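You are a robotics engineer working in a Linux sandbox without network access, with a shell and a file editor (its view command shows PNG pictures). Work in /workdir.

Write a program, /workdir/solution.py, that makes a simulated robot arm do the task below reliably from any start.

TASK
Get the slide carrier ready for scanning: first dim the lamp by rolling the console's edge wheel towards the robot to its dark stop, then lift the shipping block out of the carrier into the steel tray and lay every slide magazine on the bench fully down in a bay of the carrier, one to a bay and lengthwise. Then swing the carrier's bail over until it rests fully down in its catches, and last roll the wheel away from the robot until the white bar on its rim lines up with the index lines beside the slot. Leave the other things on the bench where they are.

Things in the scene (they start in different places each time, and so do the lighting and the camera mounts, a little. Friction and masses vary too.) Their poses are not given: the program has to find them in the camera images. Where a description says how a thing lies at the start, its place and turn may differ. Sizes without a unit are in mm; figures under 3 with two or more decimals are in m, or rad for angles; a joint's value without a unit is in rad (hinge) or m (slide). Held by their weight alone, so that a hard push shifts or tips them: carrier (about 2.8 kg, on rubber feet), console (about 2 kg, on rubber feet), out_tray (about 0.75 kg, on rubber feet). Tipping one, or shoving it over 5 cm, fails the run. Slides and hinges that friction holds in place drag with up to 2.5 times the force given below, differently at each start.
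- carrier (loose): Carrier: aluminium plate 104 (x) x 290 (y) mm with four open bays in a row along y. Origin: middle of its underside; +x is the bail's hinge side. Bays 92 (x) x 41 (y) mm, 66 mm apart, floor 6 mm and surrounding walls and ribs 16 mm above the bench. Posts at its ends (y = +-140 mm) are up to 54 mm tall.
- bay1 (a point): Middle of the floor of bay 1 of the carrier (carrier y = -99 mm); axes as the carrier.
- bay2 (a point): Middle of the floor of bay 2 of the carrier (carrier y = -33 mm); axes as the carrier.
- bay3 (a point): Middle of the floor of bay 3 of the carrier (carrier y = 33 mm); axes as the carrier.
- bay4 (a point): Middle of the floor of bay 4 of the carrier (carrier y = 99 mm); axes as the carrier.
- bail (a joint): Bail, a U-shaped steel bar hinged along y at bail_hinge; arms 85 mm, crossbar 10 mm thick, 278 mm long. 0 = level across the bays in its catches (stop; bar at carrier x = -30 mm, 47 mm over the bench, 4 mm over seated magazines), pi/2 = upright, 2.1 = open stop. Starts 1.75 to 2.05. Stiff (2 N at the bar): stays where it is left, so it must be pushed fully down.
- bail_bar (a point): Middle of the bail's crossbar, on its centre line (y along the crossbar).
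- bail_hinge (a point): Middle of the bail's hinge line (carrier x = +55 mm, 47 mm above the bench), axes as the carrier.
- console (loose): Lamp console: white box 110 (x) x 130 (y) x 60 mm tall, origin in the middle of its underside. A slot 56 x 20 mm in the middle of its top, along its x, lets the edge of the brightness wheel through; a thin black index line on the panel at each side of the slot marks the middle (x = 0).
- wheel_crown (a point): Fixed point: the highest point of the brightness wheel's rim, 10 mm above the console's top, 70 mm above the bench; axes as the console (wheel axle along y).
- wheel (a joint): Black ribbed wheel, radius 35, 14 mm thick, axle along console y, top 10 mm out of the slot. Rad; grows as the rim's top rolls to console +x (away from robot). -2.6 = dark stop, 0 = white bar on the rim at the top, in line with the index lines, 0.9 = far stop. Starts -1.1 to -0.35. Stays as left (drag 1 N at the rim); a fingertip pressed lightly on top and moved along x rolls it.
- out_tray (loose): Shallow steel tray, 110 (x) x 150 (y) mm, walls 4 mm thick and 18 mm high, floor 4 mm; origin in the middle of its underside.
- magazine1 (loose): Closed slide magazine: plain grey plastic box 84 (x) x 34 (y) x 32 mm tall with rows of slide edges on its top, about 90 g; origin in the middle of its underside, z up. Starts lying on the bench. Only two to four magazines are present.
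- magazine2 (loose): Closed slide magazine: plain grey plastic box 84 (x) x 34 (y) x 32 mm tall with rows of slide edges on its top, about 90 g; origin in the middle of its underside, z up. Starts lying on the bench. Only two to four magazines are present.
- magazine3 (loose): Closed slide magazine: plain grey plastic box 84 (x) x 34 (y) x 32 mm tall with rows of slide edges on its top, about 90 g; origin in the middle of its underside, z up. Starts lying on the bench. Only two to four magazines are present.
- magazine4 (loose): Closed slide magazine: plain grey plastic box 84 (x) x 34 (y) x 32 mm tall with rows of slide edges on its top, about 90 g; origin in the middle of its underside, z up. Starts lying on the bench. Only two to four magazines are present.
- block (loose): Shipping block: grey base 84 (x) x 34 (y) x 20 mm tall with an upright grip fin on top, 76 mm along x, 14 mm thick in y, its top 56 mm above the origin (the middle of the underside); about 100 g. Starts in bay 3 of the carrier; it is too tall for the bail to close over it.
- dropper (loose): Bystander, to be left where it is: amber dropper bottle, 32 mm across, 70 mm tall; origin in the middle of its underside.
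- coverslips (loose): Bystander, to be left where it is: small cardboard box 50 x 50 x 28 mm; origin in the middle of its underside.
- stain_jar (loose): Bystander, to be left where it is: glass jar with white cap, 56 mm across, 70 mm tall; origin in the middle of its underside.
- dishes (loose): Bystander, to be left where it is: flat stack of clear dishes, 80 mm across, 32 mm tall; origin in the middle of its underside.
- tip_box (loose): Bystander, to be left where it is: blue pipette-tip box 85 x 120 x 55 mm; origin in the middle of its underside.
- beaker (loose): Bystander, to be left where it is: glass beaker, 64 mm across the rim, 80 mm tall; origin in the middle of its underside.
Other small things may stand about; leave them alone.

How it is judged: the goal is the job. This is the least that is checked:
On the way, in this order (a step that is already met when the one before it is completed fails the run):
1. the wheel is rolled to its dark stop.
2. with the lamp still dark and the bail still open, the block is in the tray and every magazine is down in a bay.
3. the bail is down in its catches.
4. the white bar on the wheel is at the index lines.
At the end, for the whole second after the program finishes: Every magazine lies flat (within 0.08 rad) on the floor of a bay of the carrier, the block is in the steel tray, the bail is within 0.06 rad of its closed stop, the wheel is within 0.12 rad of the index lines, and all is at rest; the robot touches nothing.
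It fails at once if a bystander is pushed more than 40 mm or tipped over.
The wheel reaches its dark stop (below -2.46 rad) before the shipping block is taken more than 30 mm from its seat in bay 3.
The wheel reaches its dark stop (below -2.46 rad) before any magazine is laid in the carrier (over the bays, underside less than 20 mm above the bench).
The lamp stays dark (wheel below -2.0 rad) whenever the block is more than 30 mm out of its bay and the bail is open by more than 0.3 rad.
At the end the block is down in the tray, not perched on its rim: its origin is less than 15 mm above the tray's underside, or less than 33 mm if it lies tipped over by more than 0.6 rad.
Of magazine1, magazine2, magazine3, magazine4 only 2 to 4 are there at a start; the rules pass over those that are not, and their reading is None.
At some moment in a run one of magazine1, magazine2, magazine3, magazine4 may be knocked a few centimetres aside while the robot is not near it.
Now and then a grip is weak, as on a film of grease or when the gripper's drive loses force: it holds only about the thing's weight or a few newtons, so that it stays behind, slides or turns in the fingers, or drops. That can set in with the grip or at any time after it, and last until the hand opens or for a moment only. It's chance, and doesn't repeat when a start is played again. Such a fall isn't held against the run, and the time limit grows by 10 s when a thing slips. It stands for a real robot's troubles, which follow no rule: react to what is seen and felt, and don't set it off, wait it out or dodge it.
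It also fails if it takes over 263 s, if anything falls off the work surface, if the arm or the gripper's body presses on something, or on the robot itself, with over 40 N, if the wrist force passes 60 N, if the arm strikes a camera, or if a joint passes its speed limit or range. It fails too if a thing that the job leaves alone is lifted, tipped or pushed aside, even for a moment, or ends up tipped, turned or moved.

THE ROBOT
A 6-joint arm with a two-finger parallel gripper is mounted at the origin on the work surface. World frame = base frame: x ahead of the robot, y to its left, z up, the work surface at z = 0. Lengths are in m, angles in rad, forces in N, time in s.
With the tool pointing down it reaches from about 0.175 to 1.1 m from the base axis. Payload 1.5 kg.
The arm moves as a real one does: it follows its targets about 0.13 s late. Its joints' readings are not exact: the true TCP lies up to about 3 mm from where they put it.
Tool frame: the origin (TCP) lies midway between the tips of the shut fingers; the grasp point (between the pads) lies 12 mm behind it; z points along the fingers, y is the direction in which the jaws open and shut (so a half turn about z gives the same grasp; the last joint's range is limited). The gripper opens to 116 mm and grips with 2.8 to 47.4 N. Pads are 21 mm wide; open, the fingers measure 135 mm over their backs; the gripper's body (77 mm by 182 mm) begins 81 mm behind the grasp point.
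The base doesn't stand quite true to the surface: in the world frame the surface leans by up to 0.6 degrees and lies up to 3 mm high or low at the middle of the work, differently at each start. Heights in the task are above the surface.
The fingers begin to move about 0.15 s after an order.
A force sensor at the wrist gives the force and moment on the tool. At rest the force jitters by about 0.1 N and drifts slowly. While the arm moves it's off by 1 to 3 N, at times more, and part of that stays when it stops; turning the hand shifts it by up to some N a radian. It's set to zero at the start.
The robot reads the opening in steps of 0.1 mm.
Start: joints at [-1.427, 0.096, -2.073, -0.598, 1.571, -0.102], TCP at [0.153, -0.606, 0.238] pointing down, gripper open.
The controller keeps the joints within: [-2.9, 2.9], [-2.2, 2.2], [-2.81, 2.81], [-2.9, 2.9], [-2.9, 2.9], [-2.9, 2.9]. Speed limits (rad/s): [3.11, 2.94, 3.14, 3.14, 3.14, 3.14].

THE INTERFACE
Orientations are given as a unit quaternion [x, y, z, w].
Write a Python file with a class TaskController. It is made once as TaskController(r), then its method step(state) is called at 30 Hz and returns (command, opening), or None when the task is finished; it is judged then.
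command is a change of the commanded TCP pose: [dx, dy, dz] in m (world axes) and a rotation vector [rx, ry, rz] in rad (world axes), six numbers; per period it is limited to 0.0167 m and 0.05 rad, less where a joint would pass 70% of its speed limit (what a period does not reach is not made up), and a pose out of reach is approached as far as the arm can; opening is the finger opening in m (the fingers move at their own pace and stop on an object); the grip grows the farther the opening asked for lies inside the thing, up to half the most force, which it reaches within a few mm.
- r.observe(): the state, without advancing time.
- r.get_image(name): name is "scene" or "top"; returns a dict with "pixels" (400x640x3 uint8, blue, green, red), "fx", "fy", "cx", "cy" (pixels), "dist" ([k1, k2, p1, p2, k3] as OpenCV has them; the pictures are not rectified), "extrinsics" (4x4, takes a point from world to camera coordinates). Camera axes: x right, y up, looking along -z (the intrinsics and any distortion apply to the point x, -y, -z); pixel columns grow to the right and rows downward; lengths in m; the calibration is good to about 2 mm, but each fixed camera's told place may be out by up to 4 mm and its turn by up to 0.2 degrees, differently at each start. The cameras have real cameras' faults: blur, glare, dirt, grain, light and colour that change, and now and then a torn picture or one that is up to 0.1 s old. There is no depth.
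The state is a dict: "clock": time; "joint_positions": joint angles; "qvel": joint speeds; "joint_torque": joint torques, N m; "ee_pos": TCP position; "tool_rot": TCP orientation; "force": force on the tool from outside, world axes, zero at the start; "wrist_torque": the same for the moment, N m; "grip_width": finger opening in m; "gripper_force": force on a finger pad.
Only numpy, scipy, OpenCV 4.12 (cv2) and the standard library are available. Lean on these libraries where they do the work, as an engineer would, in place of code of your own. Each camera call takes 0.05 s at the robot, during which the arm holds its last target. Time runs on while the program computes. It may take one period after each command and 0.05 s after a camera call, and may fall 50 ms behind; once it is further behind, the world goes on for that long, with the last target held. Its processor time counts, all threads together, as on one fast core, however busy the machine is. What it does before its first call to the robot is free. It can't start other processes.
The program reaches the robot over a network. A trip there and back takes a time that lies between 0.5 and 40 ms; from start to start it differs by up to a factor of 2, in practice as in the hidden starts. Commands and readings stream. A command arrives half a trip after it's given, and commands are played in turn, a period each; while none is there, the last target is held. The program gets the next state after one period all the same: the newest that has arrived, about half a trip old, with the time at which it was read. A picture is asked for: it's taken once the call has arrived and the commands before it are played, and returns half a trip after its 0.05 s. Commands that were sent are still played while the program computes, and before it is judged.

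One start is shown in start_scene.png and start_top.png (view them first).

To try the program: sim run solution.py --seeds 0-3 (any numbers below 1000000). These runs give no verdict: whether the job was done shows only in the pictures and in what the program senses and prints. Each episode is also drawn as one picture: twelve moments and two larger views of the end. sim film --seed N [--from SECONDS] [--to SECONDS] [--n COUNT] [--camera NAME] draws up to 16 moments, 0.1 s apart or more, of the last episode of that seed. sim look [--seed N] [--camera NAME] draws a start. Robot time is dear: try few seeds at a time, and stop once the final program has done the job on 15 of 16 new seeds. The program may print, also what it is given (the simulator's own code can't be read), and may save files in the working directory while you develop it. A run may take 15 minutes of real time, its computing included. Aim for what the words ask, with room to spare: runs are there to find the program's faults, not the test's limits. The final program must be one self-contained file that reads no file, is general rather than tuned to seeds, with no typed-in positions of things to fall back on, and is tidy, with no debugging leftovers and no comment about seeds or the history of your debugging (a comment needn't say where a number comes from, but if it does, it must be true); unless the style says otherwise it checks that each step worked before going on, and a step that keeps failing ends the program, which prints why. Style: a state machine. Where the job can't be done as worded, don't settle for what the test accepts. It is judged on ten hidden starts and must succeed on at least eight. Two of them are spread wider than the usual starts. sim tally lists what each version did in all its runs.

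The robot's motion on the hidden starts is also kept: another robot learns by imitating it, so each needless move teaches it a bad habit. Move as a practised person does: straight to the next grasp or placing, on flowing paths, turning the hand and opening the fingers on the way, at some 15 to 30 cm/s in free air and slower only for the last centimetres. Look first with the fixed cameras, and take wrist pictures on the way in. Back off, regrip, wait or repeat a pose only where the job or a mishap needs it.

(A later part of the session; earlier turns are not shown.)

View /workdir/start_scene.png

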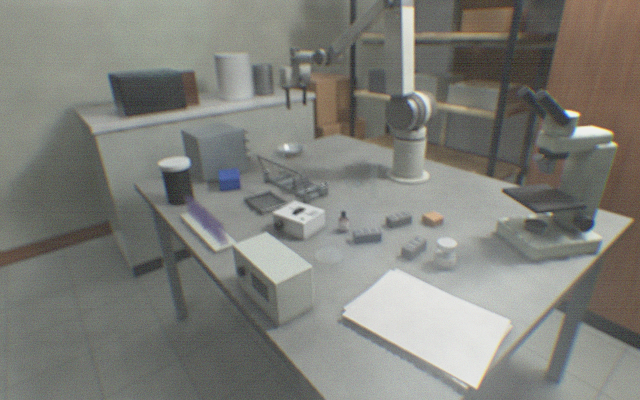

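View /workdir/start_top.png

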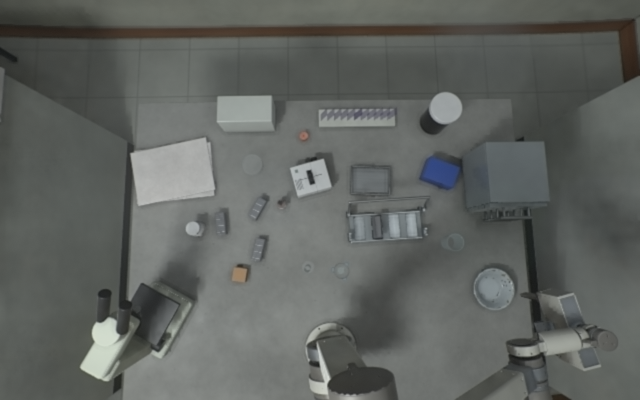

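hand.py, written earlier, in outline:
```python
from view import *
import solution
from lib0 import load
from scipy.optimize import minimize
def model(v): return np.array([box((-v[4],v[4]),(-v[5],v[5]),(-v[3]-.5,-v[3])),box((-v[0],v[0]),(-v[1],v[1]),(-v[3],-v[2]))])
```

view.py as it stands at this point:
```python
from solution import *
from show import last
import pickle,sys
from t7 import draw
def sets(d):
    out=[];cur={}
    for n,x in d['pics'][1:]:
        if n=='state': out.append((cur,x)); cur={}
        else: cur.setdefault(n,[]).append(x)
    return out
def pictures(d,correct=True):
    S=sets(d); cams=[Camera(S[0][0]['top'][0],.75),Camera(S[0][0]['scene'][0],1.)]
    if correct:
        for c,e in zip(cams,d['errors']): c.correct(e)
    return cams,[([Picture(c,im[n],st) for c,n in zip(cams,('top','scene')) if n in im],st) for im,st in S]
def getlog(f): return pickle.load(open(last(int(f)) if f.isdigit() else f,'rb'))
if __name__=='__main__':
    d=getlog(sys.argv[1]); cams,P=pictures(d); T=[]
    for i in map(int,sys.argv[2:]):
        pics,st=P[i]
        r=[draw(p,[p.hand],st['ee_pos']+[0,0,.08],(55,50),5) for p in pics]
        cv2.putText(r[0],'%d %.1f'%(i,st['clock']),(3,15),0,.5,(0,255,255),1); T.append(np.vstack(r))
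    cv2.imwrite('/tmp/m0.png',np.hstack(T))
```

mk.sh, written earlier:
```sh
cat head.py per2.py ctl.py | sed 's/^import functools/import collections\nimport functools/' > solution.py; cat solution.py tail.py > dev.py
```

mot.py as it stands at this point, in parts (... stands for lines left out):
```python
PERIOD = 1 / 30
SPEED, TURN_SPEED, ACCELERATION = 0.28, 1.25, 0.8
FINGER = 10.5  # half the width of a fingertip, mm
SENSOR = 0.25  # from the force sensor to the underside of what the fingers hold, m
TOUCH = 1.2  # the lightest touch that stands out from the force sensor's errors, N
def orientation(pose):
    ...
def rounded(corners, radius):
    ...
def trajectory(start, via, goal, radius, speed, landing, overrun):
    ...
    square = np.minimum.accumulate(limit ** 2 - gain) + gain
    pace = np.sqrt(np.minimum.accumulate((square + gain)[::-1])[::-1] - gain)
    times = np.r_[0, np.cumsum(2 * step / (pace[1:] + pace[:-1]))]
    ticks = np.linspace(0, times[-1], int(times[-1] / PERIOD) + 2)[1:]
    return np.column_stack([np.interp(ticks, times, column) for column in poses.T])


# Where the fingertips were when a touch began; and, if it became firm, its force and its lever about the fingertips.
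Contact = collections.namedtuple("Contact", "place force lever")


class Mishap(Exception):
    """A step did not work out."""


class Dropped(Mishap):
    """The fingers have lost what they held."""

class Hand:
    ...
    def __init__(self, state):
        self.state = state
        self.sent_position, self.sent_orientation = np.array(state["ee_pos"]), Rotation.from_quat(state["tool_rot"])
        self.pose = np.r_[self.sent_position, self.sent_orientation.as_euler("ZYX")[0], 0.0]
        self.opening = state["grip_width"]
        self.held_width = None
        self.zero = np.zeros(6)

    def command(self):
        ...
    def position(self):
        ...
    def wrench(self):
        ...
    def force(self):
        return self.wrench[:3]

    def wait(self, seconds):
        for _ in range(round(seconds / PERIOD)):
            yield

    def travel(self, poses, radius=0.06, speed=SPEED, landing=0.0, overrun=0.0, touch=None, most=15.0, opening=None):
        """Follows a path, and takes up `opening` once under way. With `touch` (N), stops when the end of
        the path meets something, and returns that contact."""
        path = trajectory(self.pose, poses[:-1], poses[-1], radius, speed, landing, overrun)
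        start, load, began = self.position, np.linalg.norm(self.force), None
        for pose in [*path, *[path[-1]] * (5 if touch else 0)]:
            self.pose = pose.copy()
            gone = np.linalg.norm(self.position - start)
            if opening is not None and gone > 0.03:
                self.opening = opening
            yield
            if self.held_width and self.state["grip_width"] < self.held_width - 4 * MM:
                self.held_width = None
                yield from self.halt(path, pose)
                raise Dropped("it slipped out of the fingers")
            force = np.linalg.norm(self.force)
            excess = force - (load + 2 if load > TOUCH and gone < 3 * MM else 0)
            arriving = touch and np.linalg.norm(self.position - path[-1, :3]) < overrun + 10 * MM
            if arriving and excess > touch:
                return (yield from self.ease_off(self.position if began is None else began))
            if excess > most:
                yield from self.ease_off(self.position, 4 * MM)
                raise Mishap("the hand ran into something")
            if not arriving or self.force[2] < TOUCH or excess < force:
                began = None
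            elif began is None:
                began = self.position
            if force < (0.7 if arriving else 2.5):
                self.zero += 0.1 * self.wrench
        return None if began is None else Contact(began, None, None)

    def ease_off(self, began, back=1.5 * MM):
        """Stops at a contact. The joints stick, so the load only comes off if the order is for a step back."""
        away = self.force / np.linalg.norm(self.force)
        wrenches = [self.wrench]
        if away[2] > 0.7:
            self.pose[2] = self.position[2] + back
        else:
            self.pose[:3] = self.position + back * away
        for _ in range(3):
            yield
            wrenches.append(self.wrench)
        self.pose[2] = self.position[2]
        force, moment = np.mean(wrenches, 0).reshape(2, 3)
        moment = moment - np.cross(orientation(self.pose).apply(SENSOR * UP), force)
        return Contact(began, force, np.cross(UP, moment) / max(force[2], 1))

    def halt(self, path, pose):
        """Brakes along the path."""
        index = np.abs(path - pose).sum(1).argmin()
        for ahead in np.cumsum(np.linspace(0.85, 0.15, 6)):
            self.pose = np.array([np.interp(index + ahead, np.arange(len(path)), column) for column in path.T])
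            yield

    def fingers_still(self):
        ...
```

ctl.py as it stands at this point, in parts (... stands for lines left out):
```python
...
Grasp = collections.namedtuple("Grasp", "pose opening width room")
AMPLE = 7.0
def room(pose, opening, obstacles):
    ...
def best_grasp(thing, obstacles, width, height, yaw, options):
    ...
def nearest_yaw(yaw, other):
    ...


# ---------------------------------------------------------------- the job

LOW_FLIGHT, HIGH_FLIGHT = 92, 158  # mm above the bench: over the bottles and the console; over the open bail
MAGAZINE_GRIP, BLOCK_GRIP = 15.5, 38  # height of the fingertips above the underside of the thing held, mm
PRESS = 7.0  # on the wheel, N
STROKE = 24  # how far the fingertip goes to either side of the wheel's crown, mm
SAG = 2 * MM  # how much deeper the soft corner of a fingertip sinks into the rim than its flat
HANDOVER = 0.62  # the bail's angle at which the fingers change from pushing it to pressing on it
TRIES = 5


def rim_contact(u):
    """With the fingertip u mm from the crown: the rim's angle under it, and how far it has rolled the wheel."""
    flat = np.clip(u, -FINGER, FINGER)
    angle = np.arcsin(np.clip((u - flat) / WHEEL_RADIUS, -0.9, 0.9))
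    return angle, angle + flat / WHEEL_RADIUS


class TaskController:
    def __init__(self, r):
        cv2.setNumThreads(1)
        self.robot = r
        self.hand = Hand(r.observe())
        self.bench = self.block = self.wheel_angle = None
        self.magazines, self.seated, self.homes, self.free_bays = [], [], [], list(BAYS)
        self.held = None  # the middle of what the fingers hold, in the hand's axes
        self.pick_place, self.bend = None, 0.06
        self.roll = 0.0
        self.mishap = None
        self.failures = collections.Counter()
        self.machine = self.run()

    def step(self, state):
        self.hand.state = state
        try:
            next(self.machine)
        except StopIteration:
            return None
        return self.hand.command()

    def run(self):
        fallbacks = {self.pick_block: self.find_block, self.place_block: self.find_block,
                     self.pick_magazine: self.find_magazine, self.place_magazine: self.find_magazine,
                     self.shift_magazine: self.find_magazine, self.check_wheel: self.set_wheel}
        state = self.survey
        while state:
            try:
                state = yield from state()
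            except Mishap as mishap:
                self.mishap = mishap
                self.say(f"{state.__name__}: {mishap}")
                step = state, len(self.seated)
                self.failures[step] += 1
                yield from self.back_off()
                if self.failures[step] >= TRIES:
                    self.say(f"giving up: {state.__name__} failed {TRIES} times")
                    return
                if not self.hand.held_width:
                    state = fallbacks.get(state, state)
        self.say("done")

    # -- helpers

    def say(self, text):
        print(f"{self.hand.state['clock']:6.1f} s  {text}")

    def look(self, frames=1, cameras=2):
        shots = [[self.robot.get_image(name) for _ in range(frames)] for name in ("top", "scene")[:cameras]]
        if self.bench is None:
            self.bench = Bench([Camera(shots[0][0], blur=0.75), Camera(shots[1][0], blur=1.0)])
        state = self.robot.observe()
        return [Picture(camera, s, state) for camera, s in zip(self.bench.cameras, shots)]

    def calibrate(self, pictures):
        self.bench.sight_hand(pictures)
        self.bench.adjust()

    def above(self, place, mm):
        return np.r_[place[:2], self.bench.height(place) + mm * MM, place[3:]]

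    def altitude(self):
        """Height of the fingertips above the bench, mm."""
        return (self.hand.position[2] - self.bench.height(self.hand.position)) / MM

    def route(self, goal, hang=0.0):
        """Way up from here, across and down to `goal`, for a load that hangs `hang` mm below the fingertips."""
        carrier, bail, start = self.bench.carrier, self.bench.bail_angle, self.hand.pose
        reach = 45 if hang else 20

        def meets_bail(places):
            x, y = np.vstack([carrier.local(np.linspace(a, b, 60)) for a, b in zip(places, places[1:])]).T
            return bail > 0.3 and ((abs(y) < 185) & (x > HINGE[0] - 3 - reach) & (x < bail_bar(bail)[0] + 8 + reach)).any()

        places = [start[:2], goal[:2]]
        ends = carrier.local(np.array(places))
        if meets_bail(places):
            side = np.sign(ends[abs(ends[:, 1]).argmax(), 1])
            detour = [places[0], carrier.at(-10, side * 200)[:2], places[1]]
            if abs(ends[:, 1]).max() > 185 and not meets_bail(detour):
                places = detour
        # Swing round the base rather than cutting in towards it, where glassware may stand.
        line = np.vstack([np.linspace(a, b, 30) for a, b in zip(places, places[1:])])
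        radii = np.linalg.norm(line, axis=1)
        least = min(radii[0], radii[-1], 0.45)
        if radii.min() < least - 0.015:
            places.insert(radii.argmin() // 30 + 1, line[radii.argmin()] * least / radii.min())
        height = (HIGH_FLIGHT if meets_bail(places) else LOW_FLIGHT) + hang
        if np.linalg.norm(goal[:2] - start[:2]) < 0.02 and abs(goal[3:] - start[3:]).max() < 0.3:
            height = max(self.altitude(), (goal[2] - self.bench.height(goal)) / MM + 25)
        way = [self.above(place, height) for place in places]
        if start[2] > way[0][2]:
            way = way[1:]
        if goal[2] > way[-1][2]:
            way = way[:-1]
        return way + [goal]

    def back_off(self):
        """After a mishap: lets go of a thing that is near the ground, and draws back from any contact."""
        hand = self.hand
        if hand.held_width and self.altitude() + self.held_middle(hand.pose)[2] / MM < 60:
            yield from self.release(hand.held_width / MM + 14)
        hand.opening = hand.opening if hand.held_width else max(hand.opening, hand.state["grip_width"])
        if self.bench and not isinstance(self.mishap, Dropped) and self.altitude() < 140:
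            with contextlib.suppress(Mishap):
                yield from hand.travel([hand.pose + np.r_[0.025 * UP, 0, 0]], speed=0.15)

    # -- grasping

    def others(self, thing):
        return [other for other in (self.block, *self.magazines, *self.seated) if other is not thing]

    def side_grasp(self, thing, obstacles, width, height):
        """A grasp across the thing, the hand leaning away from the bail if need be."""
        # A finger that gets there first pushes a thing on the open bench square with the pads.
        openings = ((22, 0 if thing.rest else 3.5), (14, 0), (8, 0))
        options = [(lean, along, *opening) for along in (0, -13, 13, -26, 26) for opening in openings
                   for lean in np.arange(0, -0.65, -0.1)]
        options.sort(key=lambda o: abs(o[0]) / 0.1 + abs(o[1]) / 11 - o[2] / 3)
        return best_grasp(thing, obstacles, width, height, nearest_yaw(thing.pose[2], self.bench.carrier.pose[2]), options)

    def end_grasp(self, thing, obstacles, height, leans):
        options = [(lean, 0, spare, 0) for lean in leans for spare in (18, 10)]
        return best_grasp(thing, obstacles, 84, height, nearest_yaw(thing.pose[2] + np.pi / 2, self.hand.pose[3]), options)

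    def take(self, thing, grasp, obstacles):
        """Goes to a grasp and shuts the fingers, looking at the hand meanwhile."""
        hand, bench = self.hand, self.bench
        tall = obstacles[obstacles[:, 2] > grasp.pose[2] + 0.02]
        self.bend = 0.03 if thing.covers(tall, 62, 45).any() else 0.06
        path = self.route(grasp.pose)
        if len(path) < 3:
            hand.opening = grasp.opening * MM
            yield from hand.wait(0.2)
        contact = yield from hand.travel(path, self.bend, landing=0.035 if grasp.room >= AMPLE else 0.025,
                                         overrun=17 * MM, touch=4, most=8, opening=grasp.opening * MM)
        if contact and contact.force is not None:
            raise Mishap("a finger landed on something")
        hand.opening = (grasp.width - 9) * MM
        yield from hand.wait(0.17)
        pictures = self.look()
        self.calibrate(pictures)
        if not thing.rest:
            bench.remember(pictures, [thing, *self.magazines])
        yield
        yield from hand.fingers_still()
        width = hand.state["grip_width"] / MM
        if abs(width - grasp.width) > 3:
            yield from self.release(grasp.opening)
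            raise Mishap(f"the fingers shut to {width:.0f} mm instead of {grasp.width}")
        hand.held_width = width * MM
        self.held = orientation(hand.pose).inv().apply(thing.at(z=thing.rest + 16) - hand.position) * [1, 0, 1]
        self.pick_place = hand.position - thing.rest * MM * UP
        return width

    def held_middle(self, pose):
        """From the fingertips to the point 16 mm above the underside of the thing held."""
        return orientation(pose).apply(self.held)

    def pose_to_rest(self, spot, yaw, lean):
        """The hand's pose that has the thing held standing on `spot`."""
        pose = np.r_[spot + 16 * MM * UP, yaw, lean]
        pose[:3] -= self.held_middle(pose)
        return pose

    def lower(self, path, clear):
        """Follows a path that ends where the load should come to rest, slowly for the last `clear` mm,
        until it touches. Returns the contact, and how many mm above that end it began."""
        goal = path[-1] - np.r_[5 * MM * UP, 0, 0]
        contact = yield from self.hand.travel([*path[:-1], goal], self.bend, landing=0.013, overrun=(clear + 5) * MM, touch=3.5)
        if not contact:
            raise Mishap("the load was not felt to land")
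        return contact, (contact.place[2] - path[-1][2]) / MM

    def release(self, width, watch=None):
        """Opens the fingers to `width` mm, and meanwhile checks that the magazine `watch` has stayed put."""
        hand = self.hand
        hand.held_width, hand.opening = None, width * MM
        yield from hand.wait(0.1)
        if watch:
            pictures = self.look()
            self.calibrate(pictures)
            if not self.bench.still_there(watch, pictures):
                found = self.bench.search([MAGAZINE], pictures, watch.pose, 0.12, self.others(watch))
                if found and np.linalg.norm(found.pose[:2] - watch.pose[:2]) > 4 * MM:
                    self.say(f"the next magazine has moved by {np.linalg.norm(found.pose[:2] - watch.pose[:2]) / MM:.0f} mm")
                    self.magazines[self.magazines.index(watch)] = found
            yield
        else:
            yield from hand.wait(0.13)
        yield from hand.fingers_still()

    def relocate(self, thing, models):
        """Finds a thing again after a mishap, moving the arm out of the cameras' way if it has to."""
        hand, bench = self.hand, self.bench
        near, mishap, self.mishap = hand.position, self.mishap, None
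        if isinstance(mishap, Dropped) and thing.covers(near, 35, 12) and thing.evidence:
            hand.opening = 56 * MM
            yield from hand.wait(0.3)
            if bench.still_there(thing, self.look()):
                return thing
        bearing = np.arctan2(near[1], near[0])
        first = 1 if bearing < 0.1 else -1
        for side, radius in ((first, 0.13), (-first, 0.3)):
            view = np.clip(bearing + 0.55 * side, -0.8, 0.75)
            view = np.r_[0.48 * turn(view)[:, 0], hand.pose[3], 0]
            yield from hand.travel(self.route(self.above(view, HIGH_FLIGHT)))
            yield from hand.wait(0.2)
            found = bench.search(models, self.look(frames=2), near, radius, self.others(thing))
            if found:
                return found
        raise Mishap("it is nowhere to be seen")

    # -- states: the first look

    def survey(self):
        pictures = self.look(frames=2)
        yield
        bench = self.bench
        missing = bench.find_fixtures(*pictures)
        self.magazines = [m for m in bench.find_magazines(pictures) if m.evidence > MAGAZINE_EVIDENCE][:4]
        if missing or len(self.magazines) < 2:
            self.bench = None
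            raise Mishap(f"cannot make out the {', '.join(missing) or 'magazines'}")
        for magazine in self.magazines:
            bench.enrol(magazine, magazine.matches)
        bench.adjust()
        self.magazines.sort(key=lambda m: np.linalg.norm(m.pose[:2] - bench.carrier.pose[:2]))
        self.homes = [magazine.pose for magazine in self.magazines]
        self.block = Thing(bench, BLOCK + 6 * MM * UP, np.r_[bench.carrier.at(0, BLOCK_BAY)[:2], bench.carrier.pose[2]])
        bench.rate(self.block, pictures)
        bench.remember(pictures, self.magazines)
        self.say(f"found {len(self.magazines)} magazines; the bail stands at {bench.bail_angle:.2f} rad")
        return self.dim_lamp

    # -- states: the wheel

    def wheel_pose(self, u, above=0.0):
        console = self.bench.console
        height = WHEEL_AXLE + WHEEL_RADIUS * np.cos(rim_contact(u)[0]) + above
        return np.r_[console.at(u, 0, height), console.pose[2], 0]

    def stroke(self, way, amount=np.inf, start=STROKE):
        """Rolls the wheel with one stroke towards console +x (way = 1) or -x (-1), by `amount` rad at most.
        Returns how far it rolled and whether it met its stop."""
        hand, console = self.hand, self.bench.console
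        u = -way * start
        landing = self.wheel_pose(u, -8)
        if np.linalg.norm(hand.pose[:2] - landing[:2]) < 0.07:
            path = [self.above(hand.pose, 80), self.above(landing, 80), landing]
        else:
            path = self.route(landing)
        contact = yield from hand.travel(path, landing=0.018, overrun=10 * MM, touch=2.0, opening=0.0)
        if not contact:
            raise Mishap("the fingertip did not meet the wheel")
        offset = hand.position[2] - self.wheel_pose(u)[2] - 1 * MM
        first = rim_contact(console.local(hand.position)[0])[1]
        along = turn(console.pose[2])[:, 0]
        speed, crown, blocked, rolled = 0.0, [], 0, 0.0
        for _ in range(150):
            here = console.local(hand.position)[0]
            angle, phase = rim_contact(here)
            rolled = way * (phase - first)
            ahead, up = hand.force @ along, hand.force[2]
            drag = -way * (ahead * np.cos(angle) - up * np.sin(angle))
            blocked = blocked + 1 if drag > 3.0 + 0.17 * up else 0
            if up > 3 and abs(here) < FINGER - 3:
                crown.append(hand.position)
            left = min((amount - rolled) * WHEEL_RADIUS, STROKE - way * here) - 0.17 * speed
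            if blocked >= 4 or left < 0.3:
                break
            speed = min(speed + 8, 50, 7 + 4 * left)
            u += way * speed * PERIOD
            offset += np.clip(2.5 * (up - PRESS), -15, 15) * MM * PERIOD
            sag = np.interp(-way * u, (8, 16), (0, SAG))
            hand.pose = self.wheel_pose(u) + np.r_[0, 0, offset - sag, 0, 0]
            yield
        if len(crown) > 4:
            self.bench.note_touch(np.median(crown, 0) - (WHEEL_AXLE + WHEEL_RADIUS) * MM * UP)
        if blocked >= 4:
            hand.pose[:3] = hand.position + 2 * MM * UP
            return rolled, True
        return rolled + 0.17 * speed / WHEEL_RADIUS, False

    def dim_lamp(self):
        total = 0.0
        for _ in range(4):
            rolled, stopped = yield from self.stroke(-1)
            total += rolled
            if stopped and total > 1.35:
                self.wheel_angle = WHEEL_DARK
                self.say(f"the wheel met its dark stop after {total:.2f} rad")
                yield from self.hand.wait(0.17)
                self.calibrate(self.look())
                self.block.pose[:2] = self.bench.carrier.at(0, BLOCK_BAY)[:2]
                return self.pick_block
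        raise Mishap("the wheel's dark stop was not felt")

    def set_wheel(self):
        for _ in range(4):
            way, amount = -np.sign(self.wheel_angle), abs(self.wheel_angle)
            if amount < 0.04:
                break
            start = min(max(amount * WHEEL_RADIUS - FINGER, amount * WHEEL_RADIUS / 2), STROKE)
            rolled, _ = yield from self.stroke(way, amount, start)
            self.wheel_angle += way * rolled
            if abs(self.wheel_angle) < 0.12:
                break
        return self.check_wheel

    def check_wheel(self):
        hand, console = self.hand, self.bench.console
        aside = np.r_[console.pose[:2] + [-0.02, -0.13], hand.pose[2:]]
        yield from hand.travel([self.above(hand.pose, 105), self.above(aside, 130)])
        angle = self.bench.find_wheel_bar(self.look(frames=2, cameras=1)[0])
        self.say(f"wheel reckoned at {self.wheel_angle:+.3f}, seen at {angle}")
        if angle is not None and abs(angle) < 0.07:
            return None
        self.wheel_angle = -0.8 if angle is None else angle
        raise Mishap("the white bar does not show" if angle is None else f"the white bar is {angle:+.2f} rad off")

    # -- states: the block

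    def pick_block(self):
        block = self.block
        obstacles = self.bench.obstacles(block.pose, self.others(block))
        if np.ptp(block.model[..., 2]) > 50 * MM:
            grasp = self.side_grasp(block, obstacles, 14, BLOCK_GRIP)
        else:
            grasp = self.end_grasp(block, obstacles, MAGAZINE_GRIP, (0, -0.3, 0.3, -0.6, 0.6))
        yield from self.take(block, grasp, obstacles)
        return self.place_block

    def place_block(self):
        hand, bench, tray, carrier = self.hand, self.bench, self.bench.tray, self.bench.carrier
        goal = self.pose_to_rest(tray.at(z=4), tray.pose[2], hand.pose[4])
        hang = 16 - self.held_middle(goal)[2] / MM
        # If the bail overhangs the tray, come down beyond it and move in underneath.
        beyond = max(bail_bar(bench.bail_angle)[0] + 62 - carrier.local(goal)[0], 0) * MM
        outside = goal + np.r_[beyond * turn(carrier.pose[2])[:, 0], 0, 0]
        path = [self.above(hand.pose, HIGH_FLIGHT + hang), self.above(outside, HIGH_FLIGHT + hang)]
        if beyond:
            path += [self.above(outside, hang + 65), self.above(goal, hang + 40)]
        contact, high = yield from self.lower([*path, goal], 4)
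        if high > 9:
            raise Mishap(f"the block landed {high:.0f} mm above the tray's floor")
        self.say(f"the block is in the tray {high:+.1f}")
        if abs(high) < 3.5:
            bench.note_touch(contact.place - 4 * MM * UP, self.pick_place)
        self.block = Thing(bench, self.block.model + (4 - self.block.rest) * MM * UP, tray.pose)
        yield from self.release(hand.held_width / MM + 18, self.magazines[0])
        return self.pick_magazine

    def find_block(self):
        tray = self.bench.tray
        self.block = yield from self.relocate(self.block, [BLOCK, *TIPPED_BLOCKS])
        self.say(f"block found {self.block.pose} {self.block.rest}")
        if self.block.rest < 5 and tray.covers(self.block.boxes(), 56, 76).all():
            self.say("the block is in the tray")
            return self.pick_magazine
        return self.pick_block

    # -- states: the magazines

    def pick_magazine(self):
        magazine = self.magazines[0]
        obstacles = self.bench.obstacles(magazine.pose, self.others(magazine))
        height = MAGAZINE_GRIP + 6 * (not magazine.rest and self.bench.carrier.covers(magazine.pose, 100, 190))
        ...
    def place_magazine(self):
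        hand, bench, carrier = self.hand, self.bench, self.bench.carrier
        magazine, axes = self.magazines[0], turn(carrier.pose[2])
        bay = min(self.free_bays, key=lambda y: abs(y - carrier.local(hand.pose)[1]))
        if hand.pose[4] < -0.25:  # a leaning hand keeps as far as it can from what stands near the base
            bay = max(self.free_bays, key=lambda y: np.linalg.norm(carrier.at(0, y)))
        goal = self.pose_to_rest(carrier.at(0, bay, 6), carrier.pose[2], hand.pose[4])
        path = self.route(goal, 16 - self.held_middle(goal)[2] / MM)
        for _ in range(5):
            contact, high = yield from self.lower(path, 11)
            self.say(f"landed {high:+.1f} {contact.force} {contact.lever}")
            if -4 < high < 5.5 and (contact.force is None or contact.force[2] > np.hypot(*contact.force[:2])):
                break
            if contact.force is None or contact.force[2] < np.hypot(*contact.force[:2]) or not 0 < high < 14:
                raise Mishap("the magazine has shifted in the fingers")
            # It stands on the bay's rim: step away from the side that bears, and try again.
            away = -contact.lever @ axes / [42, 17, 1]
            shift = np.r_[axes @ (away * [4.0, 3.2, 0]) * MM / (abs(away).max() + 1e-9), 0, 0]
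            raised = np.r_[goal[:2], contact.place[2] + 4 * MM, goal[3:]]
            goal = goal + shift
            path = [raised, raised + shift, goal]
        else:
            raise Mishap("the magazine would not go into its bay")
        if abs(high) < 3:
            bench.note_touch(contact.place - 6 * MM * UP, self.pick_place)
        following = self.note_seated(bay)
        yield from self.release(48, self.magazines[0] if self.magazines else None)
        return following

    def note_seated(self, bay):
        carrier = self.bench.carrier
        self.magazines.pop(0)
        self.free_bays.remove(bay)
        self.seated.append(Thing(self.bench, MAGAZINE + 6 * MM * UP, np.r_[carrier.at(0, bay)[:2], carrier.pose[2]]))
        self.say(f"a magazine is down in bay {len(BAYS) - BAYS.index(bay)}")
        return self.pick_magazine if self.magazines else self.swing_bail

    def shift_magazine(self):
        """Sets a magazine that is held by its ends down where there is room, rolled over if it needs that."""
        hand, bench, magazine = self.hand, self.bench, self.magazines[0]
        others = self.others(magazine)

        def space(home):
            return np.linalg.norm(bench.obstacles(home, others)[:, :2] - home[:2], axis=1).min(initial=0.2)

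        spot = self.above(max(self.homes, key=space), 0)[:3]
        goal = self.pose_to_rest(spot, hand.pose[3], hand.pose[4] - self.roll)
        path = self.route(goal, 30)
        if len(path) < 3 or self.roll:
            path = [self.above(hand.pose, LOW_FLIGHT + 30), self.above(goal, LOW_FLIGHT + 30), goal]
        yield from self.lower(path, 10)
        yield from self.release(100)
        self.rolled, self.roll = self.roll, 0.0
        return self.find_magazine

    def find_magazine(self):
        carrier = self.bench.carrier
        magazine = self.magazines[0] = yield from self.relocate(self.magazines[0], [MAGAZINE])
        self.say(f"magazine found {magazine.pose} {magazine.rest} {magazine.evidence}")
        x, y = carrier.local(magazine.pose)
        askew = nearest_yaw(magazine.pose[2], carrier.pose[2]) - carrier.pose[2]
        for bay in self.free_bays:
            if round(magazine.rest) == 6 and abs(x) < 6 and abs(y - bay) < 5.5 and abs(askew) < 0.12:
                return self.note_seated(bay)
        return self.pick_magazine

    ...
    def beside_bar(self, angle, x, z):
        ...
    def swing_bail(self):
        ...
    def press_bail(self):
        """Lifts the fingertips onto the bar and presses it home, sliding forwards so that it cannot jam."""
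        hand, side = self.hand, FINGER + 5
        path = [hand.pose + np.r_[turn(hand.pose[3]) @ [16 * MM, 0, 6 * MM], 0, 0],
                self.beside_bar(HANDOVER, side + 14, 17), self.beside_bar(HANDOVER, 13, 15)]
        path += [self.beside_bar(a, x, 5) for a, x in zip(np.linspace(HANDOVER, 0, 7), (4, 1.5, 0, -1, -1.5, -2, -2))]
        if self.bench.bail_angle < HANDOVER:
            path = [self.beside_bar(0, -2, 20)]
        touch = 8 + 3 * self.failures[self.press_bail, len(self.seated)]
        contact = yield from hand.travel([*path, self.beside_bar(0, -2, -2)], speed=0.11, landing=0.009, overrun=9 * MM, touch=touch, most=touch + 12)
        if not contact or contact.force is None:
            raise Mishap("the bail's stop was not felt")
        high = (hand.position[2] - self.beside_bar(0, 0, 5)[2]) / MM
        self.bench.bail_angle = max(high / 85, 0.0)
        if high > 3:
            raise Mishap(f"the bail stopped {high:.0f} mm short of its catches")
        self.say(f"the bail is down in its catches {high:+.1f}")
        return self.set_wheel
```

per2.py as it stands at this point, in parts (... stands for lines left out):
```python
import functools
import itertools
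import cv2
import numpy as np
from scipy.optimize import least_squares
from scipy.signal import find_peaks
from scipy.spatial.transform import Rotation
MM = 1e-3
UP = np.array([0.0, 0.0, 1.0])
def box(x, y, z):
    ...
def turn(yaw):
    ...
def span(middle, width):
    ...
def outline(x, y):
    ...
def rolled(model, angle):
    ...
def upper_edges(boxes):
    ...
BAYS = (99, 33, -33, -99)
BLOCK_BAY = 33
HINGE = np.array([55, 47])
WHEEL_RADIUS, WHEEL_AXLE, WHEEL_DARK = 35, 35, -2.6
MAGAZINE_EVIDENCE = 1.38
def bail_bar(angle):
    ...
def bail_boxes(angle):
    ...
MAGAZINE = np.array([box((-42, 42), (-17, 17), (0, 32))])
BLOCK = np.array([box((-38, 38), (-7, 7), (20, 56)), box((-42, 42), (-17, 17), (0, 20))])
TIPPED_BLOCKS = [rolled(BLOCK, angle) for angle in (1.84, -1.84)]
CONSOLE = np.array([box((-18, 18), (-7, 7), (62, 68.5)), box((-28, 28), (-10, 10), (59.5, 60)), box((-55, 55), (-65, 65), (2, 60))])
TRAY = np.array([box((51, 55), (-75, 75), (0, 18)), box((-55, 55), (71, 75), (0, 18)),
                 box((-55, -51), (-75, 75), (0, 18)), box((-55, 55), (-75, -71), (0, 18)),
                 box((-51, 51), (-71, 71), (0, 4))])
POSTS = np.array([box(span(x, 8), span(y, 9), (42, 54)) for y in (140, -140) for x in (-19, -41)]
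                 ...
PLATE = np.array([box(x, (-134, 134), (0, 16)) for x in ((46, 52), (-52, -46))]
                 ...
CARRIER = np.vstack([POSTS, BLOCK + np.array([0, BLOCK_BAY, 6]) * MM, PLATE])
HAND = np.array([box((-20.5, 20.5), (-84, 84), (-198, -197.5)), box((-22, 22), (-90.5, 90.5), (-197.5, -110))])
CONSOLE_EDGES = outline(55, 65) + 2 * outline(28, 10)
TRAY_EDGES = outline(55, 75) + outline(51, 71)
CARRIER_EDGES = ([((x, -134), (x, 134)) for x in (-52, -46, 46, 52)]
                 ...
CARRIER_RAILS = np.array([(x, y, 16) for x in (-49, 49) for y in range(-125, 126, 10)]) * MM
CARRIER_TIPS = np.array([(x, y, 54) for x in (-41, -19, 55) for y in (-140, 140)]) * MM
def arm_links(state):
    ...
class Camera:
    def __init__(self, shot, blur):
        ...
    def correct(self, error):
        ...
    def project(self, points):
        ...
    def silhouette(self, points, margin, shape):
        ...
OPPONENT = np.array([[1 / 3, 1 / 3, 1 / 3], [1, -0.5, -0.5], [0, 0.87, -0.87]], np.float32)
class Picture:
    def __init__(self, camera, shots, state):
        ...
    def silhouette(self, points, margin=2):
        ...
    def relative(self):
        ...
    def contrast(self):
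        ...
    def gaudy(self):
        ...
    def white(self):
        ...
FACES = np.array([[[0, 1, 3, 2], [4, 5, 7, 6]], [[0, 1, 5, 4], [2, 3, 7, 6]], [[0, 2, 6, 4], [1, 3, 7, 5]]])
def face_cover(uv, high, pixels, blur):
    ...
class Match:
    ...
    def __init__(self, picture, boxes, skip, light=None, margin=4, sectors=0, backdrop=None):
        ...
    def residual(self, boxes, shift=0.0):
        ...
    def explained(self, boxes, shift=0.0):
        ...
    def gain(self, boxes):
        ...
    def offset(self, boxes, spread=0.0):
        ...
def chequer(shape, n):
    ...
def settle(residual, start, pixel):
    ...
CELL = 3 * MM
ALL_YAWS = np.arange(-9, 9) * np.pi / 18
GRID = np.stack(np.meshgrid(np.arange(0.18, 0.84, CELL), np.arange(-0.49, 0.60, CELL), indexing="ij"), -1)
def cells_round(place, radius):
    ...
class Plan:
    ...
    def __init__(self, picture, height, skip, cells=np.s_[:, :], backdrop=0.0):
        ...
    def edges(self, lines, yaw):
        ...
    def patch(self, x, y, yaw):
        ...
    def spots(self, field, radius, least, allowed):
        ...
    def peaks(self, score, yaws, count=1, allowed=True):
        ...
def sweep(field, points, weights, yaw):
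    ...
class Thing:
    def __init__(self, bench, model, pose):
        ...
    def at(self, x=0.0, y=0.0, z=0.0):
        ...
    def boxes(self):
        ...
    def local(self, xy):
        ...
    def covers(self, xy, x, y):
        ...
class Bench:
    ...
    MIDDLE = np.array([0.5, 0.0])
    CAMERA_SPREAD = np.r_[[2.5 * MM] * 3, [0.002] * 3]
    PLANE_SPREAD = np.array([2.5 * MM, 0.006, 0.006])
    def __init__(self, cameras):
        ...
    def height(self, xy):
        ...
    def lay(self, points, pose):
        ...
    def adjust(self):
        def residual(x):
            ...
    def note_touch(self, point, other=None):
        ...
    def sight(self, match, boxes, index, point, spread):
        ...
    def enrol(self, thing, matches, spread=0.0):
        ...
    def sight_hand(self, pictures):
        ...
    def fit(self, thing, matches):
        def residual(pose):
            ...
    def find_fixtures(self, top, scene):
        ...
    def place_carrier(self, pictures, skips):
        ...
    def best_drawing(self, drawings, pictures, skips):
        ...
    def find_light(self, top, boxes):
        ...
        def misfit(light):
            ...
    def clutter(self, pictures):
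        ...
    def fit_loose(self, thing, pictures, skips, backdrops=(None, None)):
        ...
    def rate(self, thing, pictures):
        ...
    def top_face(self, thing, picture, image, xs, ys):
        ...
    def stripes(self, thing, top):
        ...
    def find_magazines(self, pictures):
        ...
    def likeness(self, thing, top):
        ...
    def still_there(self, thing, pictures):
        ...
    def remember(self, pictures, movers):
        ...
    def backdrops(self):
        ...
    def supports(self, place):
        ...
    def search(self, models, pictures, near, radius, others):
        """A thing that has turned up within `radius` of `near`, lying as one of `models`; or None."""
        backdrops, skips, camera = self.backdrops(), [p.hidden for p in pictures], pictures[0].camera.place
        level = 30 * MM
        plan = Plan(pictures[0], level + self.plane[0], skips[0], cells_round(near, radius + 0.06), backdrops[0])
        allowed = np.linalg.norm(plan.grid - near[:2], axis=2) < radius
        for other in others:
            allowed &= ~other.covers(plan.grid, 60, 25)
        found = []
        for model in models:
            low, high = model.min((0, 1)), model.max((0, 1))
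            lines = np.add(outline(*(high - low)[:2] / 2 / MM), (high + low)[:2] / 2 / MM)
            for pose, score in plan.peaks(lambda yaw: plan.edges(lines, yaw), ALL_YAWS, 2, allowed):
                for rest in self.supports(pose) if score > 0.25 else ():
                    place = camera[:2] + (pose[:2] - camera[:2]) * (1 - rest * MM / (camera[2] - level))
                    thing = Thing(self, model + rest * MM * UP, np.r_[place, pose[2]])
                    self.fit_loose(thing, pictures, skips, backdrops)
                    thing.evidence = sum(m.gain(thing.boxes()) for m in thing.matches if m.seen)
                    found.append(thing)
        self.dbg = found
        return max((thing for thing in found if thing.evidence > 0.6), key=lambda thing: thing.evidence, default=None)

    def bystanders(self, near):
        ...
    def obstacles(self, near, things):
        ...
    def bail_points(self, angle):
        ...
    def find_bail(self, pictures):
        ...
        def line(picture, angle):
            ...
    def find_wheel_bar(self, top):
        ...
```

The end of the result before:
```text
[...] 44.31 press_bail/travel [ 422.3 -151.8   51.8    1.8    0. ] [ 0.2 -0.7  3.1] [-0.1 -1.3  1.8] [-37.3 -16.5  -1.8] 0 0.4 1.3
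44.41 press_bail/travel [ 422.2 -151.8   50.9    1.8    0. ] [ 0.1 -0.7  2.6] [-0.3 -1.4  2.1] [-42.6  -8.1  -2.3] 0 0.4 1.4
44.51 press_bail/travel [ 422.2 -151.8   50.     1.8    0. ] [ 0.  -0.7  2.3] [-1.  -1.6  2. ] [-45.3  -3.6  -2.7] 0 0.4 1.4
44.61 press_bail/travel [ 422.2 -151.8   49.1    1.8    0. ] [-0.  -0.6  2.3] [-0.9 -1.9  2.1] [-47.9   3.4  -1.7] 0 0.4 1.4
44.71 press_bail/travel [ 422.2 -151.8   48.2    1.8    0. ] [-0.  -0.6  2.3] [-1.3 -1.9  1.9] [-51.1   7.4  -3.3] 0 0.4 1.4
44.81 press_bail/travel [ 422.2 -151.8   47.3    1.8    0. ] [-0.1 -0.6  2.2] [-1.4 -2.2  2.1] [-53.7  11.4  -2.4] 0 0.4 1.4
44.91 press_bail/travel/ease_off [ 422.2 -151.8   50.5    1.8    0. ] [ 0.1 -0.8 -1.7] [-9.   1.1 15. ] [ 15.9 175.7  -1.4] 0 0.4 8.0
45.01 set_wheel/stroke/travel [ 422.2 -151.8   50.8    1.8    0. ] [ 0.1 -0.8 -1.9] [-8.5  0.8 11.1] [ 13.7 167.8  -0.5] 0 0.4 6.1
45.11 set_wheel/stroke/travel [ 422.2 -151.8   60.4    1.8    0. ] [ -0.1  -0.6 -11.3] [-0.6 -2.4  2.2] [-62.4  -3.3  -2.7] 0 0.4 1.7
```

```bash
cd /workdir && python3 - <<'E'
def between(a,b,new):
    global s
    i=s.index(a); j=s.index(b,i); s=s[:i]+new+s[j:]
def rep(a,b):
    global s
    assert a in s,a
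    s=s.replace(a,b,1)
s=open('mot.py').read()
between('# Where the fingertips were','class Mishap','''# A touch: the fingertips' height when it began, and where it bore then, relative to them; their height
# when it became firm, if it did, and whether it was more from the side than from below.
Contact = collections.namedtuple("Contact", "first lever firm sideways")


''')
rep('''        self.held_width = None
        self.zero''','''        self.held_width, self.slipped = None, False
        self.zero''')
between('    def travel(self','    def halt(self','''    def travel(self, poses, radius=0.06, speed=SPEED, landing=0.0, overrun=0.0, touch=None, most=15.0, opening=None):
        """Follows a path, and takes up `opening` once under way. With `touch` (N), stops when the end of
        the path meets something, and returns that contact."""
        path = trajectory(self.pose, poses[:-1], poses[-1], radius, speed, landing, overrun)
        start, load, felt = self.position, np.linalg.norm(self.force), []
        for pose in [*path, *[path[-1]] * (5 if touch else 0)]:
            self.pose = pose.copy()
            gone = np.linalg.norm(self.position - start)
            if opening is not None and gone > 0.03:
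                self.opening = opening
            yield
            if self.held_width:
                self.slipped |= self.state["gripper_force"] < 14
                if self.state["grip_width"] < self.held_width - 4 * MM:
                    self.held_width = None
                    yield from self.halt(path, pose)
                    raise Dropped("it slipped out of the fingers")
            force = np.linalg.norm(self.force)
            leaving = load > TOUCH and gone < 2.5 * MM
            arriving = touch and not leaving and np.linalg.norm(self.position - path[-1, :3]) < overrun + 10 * MM
            felt = [*felt, (self.position[2], self.wrench)] if arriving and self.force[2] > TOUCH else []
            sideways = np.hypot(*self.force[:2]) > max(self.force[2], 4)
            if arriving and (self.force[2] > touch or sideways):
                firm = self.position[2]
                yield from self.ease_off(1.5 * MM)
                return self.contact(felt or [(firm, self.wrench)], firm, sideways)
            if force > most + load * leaving:
                yield from self.ease_off(4 * MM)
                raise Mishap("the hand ran into something")
            if force < (0.7 if arriving else 2.5):
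                self.zero += 0.1 * self.wrench
        return self.contact(felt, None, False) if felt else None

    def contact(self, felt, firm, sideways):
        force, moment = np.mean([wrench for _, wrench in felt[:5]], 0).reshape(2, 3)
        moment = moment - np.cross(orientation(self.pose).apply(SENSOR * UP), force)
        return Contact(felt[0][0], np.cross(UP, moment) / max(force[2], TOUCH), firm, sideways)

    def ease_off(self, back):
        """Stops at a contact. The joints stick, so the load only comes off if the order is for a step back."""
        away = self.force / np.linalg.norm(self.force)
        if away[2] > 0.7:
            self.pose[2] = self.position[2] + back
        else:
            self.pose[:3] = self.position + back * away
        yield from self.wait(0.1)
        self.pose[2] = self.position[2]

''')
open('mot.py','w').write(s)

s=open('ctl.py').read()
rep('''        self.mishap = None
        self.failures''','''        self.mishap = self.lost_at = None
        self.failures''')
rep('''                self.mishap = mishap
''','''                self.mishap, self.lost_at = mishap, self.hand.position
''')
rep('''landing=0.035 if grasp.room >= AMPLE else 0.025,
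                                         overrun=17 * MM, touch=4, most=8, opening=grasp.opening * MM)
        if contact and contact.force is not None:''','''landing=0.03, overrun=19 * MM, touch=4, most=8,
                                         opening=grasp.opening * MM)
        if contact and contact.firm is not None:''')
rep('''        hand.held_width = width * MM
''','''        hand.held_width, hand.slipped = width * MM, False
''')
between('    def lower(self','    def relocate(','''    def lower(self, path, clear, touch=3.5):
        """Follows a path that ends where the load should come to rest, slowly for the last `clear` mm.
        Returns the contact, with its heights in mm above that end."""
        goal = path[-1] - np.r_[5 * MM * UP, 0, 0]
        contact = yield from self.hand.travel([*path[:-1], goal], self.bend, landing=0.013, overrun=(clear + 5) * MM, touch=touch)
        if not contact:
            raise Mishap("the load was not felt to land")
        first, firm = ((z - path[-1][2]) / MM if z is not None else None for z in (contact.first, contact.firm))
        return contact._replace(first=first, firm=firm)

    def note_landing(self, contact, floor):
        """A load that has not shifted in the fingers stands as high here, on a `floor` mm thick, as where it was taken."""
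        if abs(contact.first) < 3 and not self.hand.slipped:
            self.bench.note_touch(self.hand.position - floor * MM * UP, self.pick_place)

    def release(self, width, look=False):
        """Opens the fingers to `width` mm. With `look`, returns the next state, chosen from pictures taken meanwhile."""
        hand, state = self.hand, None
        hand.held_width, hand.opening = None, width * MM
        yield from hand.wait(0.1 if look and self.magazines else 0.23)
        if look and self.magazines:
            pictures = self.look()
            self.calibrate(pictures)
            state = self.next_magazine(pictures)
            yield
        yield from hand.fingers_still()
        return state or self.swing_bail

    def next_magazine(self, pictures):
        """The state that deals with the next magazine, which may have been knocked aside since it was last seen."""
        if not self.magazines:
            return self.swing_bail
        magazine = self.magazines[0]
        if self.bench.still_there(magazine, pictures):
            return self.pick_magazine
        found = self.bench.search([MAGAZINE], pictures, magazine.pose, 0.12, self.others(magazine))
        if not found:
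            self.mishap, self.lost_at = None, magazine.at()
            return self.find_magazine
        moved = np.linalg.norm(found.pose[:2] - magazine.pose[:2]) / MM
        if moved > 3:
            self.say(f"the next magazine has moved by {moved:.0f} mm")
            self.magazines[0] = found
        return self.pick_magazine

''')
between('    def relocate(','        bearing = ','''    def relocate(self, thing, models):
        """Finds a thing again, moving the arm out of the cameras' way if it has to. Returns it and the pictures."""
        hand, bench, near = self.hand, self.bench, self.lost_at
        if isinstance(self.mishap, Dropped) and thing.covers(near, 35, 12):
            hand.opening = 56 * MM
            yield from hand.wait(0.3)
            pictures = self.look()
            if bench.still_there(thing, pictures):
                return thing, pictures
''')
rep('''            found = bench.search(models, self.look(frames=2), near, radius, self.others(thing))
            if found:
                return found
''','''            pictures = self.look(frames=2)
            found = bench.search(models, pictures, near, radius, self.others(thing))
            if found:
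                return found, pictures
''')
rep('''                self.mishap, self.lost_at = mishap, self.hand.position
''','''                self.mishap = mishap
                if state not in (self.find_block, self.find_magazine):
                    self.lost_at = self.hand.position
''')
# wheel
rep("STROKE = 24 ","STROKE = 25.5 ")
rep('''        offset = hand.position[2] - self.wheel_pose(u)[2] - 1 * MM
        first = rim_contact(console.local(hand.position)[0])[1]
''','''        offset = hand.position[2] - self.wheel_pose(u)[2] - 1.3 * MM
        phase = rim_contact(console.local(hand.position)[0])[1]
''')
rep('''            angle, phase = rim_contact(here)
            rolled = way * (phase - first)
            ahead, up = hand.force @ along, hand.force[2]
''','''            before, (angle, phase) = phase, rim_contact(here)
            ahead, up = hand.force @ along, hand.force[2]
            rolled += TRACTION * way * (phase - before) * (up > 1.5)
''')
rep('''np.clip(2.5 * (up - PRESS), -15, 15) * MM * PERIOD
            sag = np.interp(-way * u, (8, 16), (0, SAG))
''','''np.clip(2.5 * (up - PRESS), -15, 10) * MM * PERIOD
            sag = np.interp(u, (8, 16), (0, SAG))
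''')
rep('''HANDOVER =''','''TRACTION = 0.96  # share of the fingertip's travel that the rim follows
HANDOVER =''')
rep('''        if not contact:
            raise Mishap("the fingertip did not meet the wheel")''','''        if not contact or contact.firm is None:
            raise Mishap("the fingertip did not meet the wheel")''')
# block
between('        contact, high = yield from self.lower([*path, goal], 4)','    # -- states: the magazines','''        contact = yield from self.lower([*path, goal], 4)
        if contact.sideways or contact.first > (15 if hand.slipped else 9):
            raise Mishap(f"the block landed {contact.first:.0f} mm above the tray's floor")
        self.say(f"the block is in the tray {contact}")
        self.note_landing(contact, 4)
        self.block = Thing(bench, self.block.model + (4 - self.block.rest) * MM * UP, tray.pose)
        return (yield from self.release(hand.held_width / MM + 18, look=True))

    def find_block(self):
        self.block, pictures = yield from self.relocate(self.block, [BLOCK, *TIPPED_BLOCKS])
        self.say(f"block found {self.block.pose} {self.block.rest}")
        if self.block.rest < 5 and self.bench.tray.covers(self.block.boxes(), 56, 76).all():
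            self.say("the block is in the tray")
            return self.next_magazine(pictures)
        return self.pick_block

''')
between('        for _ in range(5):\n            contact, high','    def shift_magazine','''        rim = -np.inf
        for attempt in range(4):
            # Pressed firmly, a magazine with one end on the rim turns in the fingers until the other is on the floor.
            contact = yield from self.lower(path, 11, touch=9)
            self.say(f"landed {contact} {hand.slipped}")
            first, last, rim = contact.first, contact.firm, max(rim, contact.first)
            rigid = last is not None and first - last < 2.2
            if contact.sideways or first < -4:
                break
            if first < 3 or attempt == 0 and first < 6.5 and (rigid or last is None) or last is not None and last < rim - 7.5:
                self.note_landing(contact, 6)
                self.note_seated(bay)
                return (yield from self.release(48, look=True))
            if last is None or hand.slipped and rigid:
                break
            away = -contact.lever @ axes / [42, 17, 1]
            shift = np.r_[axes @ (away * [4.0, 3.2, 0]) * MM / (abs(away).max() + 1e-9), 0, 0]
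            raised = np.r_[goal[:2], hand.position[2] + 4 * MM, goal[3:]]
            goal = goal + shift
            path = [raised, raised + shift, goal]
        raise Mishap("the magazine was not felt to sit down in its bay")

    def note_seated(self, bay):
        carrier = self.bench.carrier
        self.magazines.pop(0)
        self.free_bays.remove(bay)
        self.seated.append(Thing(self.bench, MAGAZINE + 6 * MM * UP, np.r_[carrier.at(0, bay)[:2], carrier.pose[2]]))
        self.say(f"a magazine is down in bay {len(BAYS) - BAYS.index(bay)}")

''')
rep('''        self.rolled, self.roll = self.roll, 0.0
''','''        self.mishap, self.lost_at, self.roll = None, spot, 0.0
''')
rep('''        magazine = self.magazines[0] = yield from self.relocate(self.magazines[0], [MAGAZINE])
''','''        magazine, pictures = yield from self.relocate(self.magazines[0], [MAGAZINE])
        self.magazines[0] = magazine
''')
rep('''                return self.note_seated(bay)
''','''                self.note_seated(bay)
                return self.next_magazine(pictures)
''')
rep('''        if not contact or contact.force is None:
            raise Mishap("the bail's stop was not felt")
        high = (hand.position[2] - self''','''        if not contact or contact.firm is None:
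            raise Mishap("the bail's stop was not felt")
        high = (contact.firm - self''')
open('ctl.py','w').write(s)

s=open('per2.py').read()
rep('''        backdrops, skips, camera = self.backdrops(), [p.hidden for p in pictures], pictures[0].camera.place
        level = 30 * MM
''','''        backdrops, camera, level = self.backdrops(), pictures[0].camera.place, 30 * MM
        skips = [np.any([p.hidden, *[p.silhouette(other.boxes(), 1) for other in others]], 0) for p in pictures]
''')
open('per2.py','w').write(s)
E
grep -n "sideways = " mot.py; sh mk.sh
cat > t18.py <<'E'
# search() against the plain fit, on pictures of knocked magazines from the logs
from view import *
import glob,time
np.set_printoptions(precision=1,suppress=True,linewidth=220)
for f in sys.argv[1:]:
    d=getlog(f); cams,P=pictures(d); b=Bench(cams); b.plane=d['plane']; b.light=d['light']
    T=[Thing(b,m,p) for m,p in zip([CONSOLE,CARRIER,TRAY]+[MAGAZINE]*9,d['poses'])]; b.console,b.carrier,b.tray=T[:3]; M=T[3:]
    b.remember(P[0][0],M); print(f)
    for m in M:
        b.rate(m,P[0][0])
        for pics,st in P[1:4]:
            t0=time.process_time(); ok=b.still_there(m,pics); r=b.search([MAGAZINE],pics,m.pose,.12,[o for o in M if o is not m]); t1=time.process_time()
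            if r:
                q=Thing(b,MAGAZINE,r.pose); b.fit_loose(q,pics,b.clutter(pics))
                print('  %.1f'%st['clock'],ok,(r.pose-m.pose)*[1e3,1e3,100],(q.pose-m.pose)*[1e3,1e3,100],r.rest,[round(x.evidence,2) for x in b.dbg],[round(x.seen,1) for x in r.matches],'%.2f'%(t1-t0))
            else: print('  %.1f'%st['clock'],ok,None,[round(x.evidence,2) for x in b.dbg])
E
export OMP_NUM_THREADS=1 OPENBLAS_NUM_THREADS=1; python3 t18.py logs/r221997_6590.pkl logs/r222008_6592.pkl logs/r222020_6593.pkl logs/r220803_29070.pkl logs/r220806_29066.pkl | sed 's/np.float64//g'
```

```text
126:            sideways = np.hypot(*self.force[:2]) > max(self.force[2], 4)
logs/r221997_6590.pkl
  10.1 True [ 0.6 -0.1  1.2] [ 0.6 -0.1  1.2] 0.0 [(1.42), (0.42)] [(1.0), (1.0)] 0.13
  13.0 True [0.3 0.  0.5] [0.3 0.  0.5] 0.0 [(1.46), (0.59)] [(1.0), (1.0)] 0.14
  16.8 True [0.2 0.2 0.3] [0.2 0.1 0.4] 0.0 [(1.46), (0.57)] [(1.0), (1.0)] 0.13
  10.1 False [28.5 11.8 53.9] [29.2 11.  66.9] 0.0 [(0.62), (-2.27)] [(0.6), (1.0)] 0.11
  13.0 False [34.2 16.8  3.6] [34.3 16.5  2.6] 0.0 [(0.75), (0.84)] [(1.0), (1.0)] 0.11
  16.8 False [50.1  6.8  3.2] [51.   6.6  2.4] 0.0 [(0.78), (0.56)] [(1.0), (1.0)] 0.11
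logs/r222008_6592.pkl
  9.9 True [0.7 0.2 0.8] [0.6 0.2 0.2] 0.0 [(1.49), (0.73)] [(1.0), (1.0)] 0.15
  12.9 True [ 1.1 -0.1 -0.1] [ 1.1 -0.2 -0.3] 0.0 [(1.51), (1.5)] [(1.0), (1.0)] 0.12
  16.7 True [ 0.2 -0.9  0.5] [ 0.5 -0.9  0.3] 0.0 [(1.36), (0.02)] [(1.0), (1.0)] 0.14
  9.9 True [ 1.5  1.5 -1. ] [ 1.7  1.4 -0.7] 0.0 [(1.38), (1.39)] [(1.0), (0.9)] 0.12
  12.9 True [ 2.1  0.6 -1.3] [ 2.   0.4 -1.1] 0.0 [(1.08), (0.72)] [(1.0), (0.9)] 0.11
  16.7 True [ 1.8  1.2 -1. ] [ 1.7  1.  -1. ] 0.0 [(1.35), (0.69)] [(1.0), (0.9)] 0.12
  9.9 True [-0.1 -0.6 -1.2] [-0.2 -0.6 -0.9] 0.0 [(1.15), (0.49)] [(1.0), (1.0)] 0.11
  12.9 True [0.2 0.  0.5] [ 0.2 -0.   0.5] 0.0 [(1.34), (0.55)] [(1.0), (1.0)] 0.11
  16.7 True [-0.1 -0.   0.3] [-0.1 -0.   0.2] 0.0 [(1.24), (0.79)] [(1.0), (1.0)] 0.11
logs/r222020_6593.pkl
  10.0 True [ 0.9 -0.3  1.4] [ 1.  -0.2  0.6] 0.0 [(1.47), (0.55)] [(1.0), (1.0)] 0.12
  13.0 False [34.2 33.8 -0.2] [35.7 32.4  5.3] 0.0 [(1.63), (1.63)] [(1.0), (0.8)] 0.11
  18.8 False None []
  10.0 True [-0.1  0.4 -1.6] [ 0.3  0.7 -0.5] 0.0 [(1.15), (0.24)] [(1.0), (1.0)] 0.11
  13.0 True [-0.3  0.3 -0.1] [-0.4  0.1 -0.4] 0.0 [(1.27), (1.4)] [(1.0), (1.0)] 0.09
  18.8 True None []
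logs/r220803_29070.pkl
  9.9 True [0.8 0.1 0.3] [0.8 0.2 0.3] 0.0 [(1.17), (1.62)] [(1.0), (1.0)] 0.11
  12.5 True [ 0.2 -0.6 -5.7] [ 0.2 -0.6 -5.8] 0.0 [(1.38), (0.8)] [(1.0), (1.0)] 0.11
  15.8 True [ 0.1 -0.6 -5. ] [ 0.1 -0.6 -4.9] 0.0 [(1.51), (1.22)] [(1.0), (1.0)] 0.12
  9.9 True [ -4.5  21.8 -14.7] [ -5.9  17.9 -45.6] 0.0 [(1.37), (0.74)] [(0.3), (1.0)] 0.10
  12.5 True [-0.7 -0.1  3.5] [-0.4 -0.2  0.7] 0.0 [(1.4), (1.19)] [(1.0), (1.0)] 0.11
  15.8 True [ 0.2 -0.8  3.9] [ 0.1 -0.9  3.1] 0.0 [(1.1), (0.51), (0.6)] [(1.0), (1.0)] 0.16
  9.9 True [19.4 12.3 -9.1] [ 9.6  6.7 -5.3] 0.0 [(0.98), (0.43)] [(1.0), (1.0)] 0.13
  12.5 True [ 1.4  0.3 -5.1] [ 0.3 -0.1 -1.9] 0.0 [(0.85), (0.83)] [(1.0), (1.0)] 0.11
  15.8 False [77.3  3.2 -7.6] [77.   4.3 -6.1] 0.0 [(1.01), (1.01)] [(1.0), (1.0)] 0.11
logs/r220806_29066.pkl
  9.7 True None []
  12.7 True [-0.   0.   0.4] [ 0.  -0.   0.3] 0.0 [(1.79), (0.73)] [(1.0), (1.0)] 0.14
  15.9 True [-0.1 -0.3  0.4] [-0.1 -0.3  0.4] 0.0 [(1.79), (0.7)] [(1.0), (1.0)] 0.14
  9.7 True [-0.  -0.1 -0.3] [-0.  -0.1 -0.3] 0.0 [(1.63), (0.55)] [(1.0), (1.0)] 0.12
  12.7 True [-0.1 -0.1 -0. ] [-0.1 -0.1 -0. ] 0.0 [(1.62), (0.49)] [(1.0), (1.0)] 0.14
  15.9 True [ 0.  -0.2 -0.1] [-0.  -0.2 -0.1] 0.0 [(1.62), (0.48)] [(1.0), (1.0)] 0.12
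  9.7 True [ 0.5  0.3 -0. ] [0.5 0.2 0. ] 0.0 [(1.53), (0.63)] [(1.0), (1.0)] 0.10
  12.7 True [0.3 0.2 0.5] [0.2 0.  0.6] 0.0 [(1.51), (0.63)] [(1.0), (1.0)] 0.11
  15.9 False [22.8 -4.8 -0.5] [26.7 -4.4 -0.1] 0.0 [(1.16), (0.67)] [(1.0), (1.0)] 0.16
```

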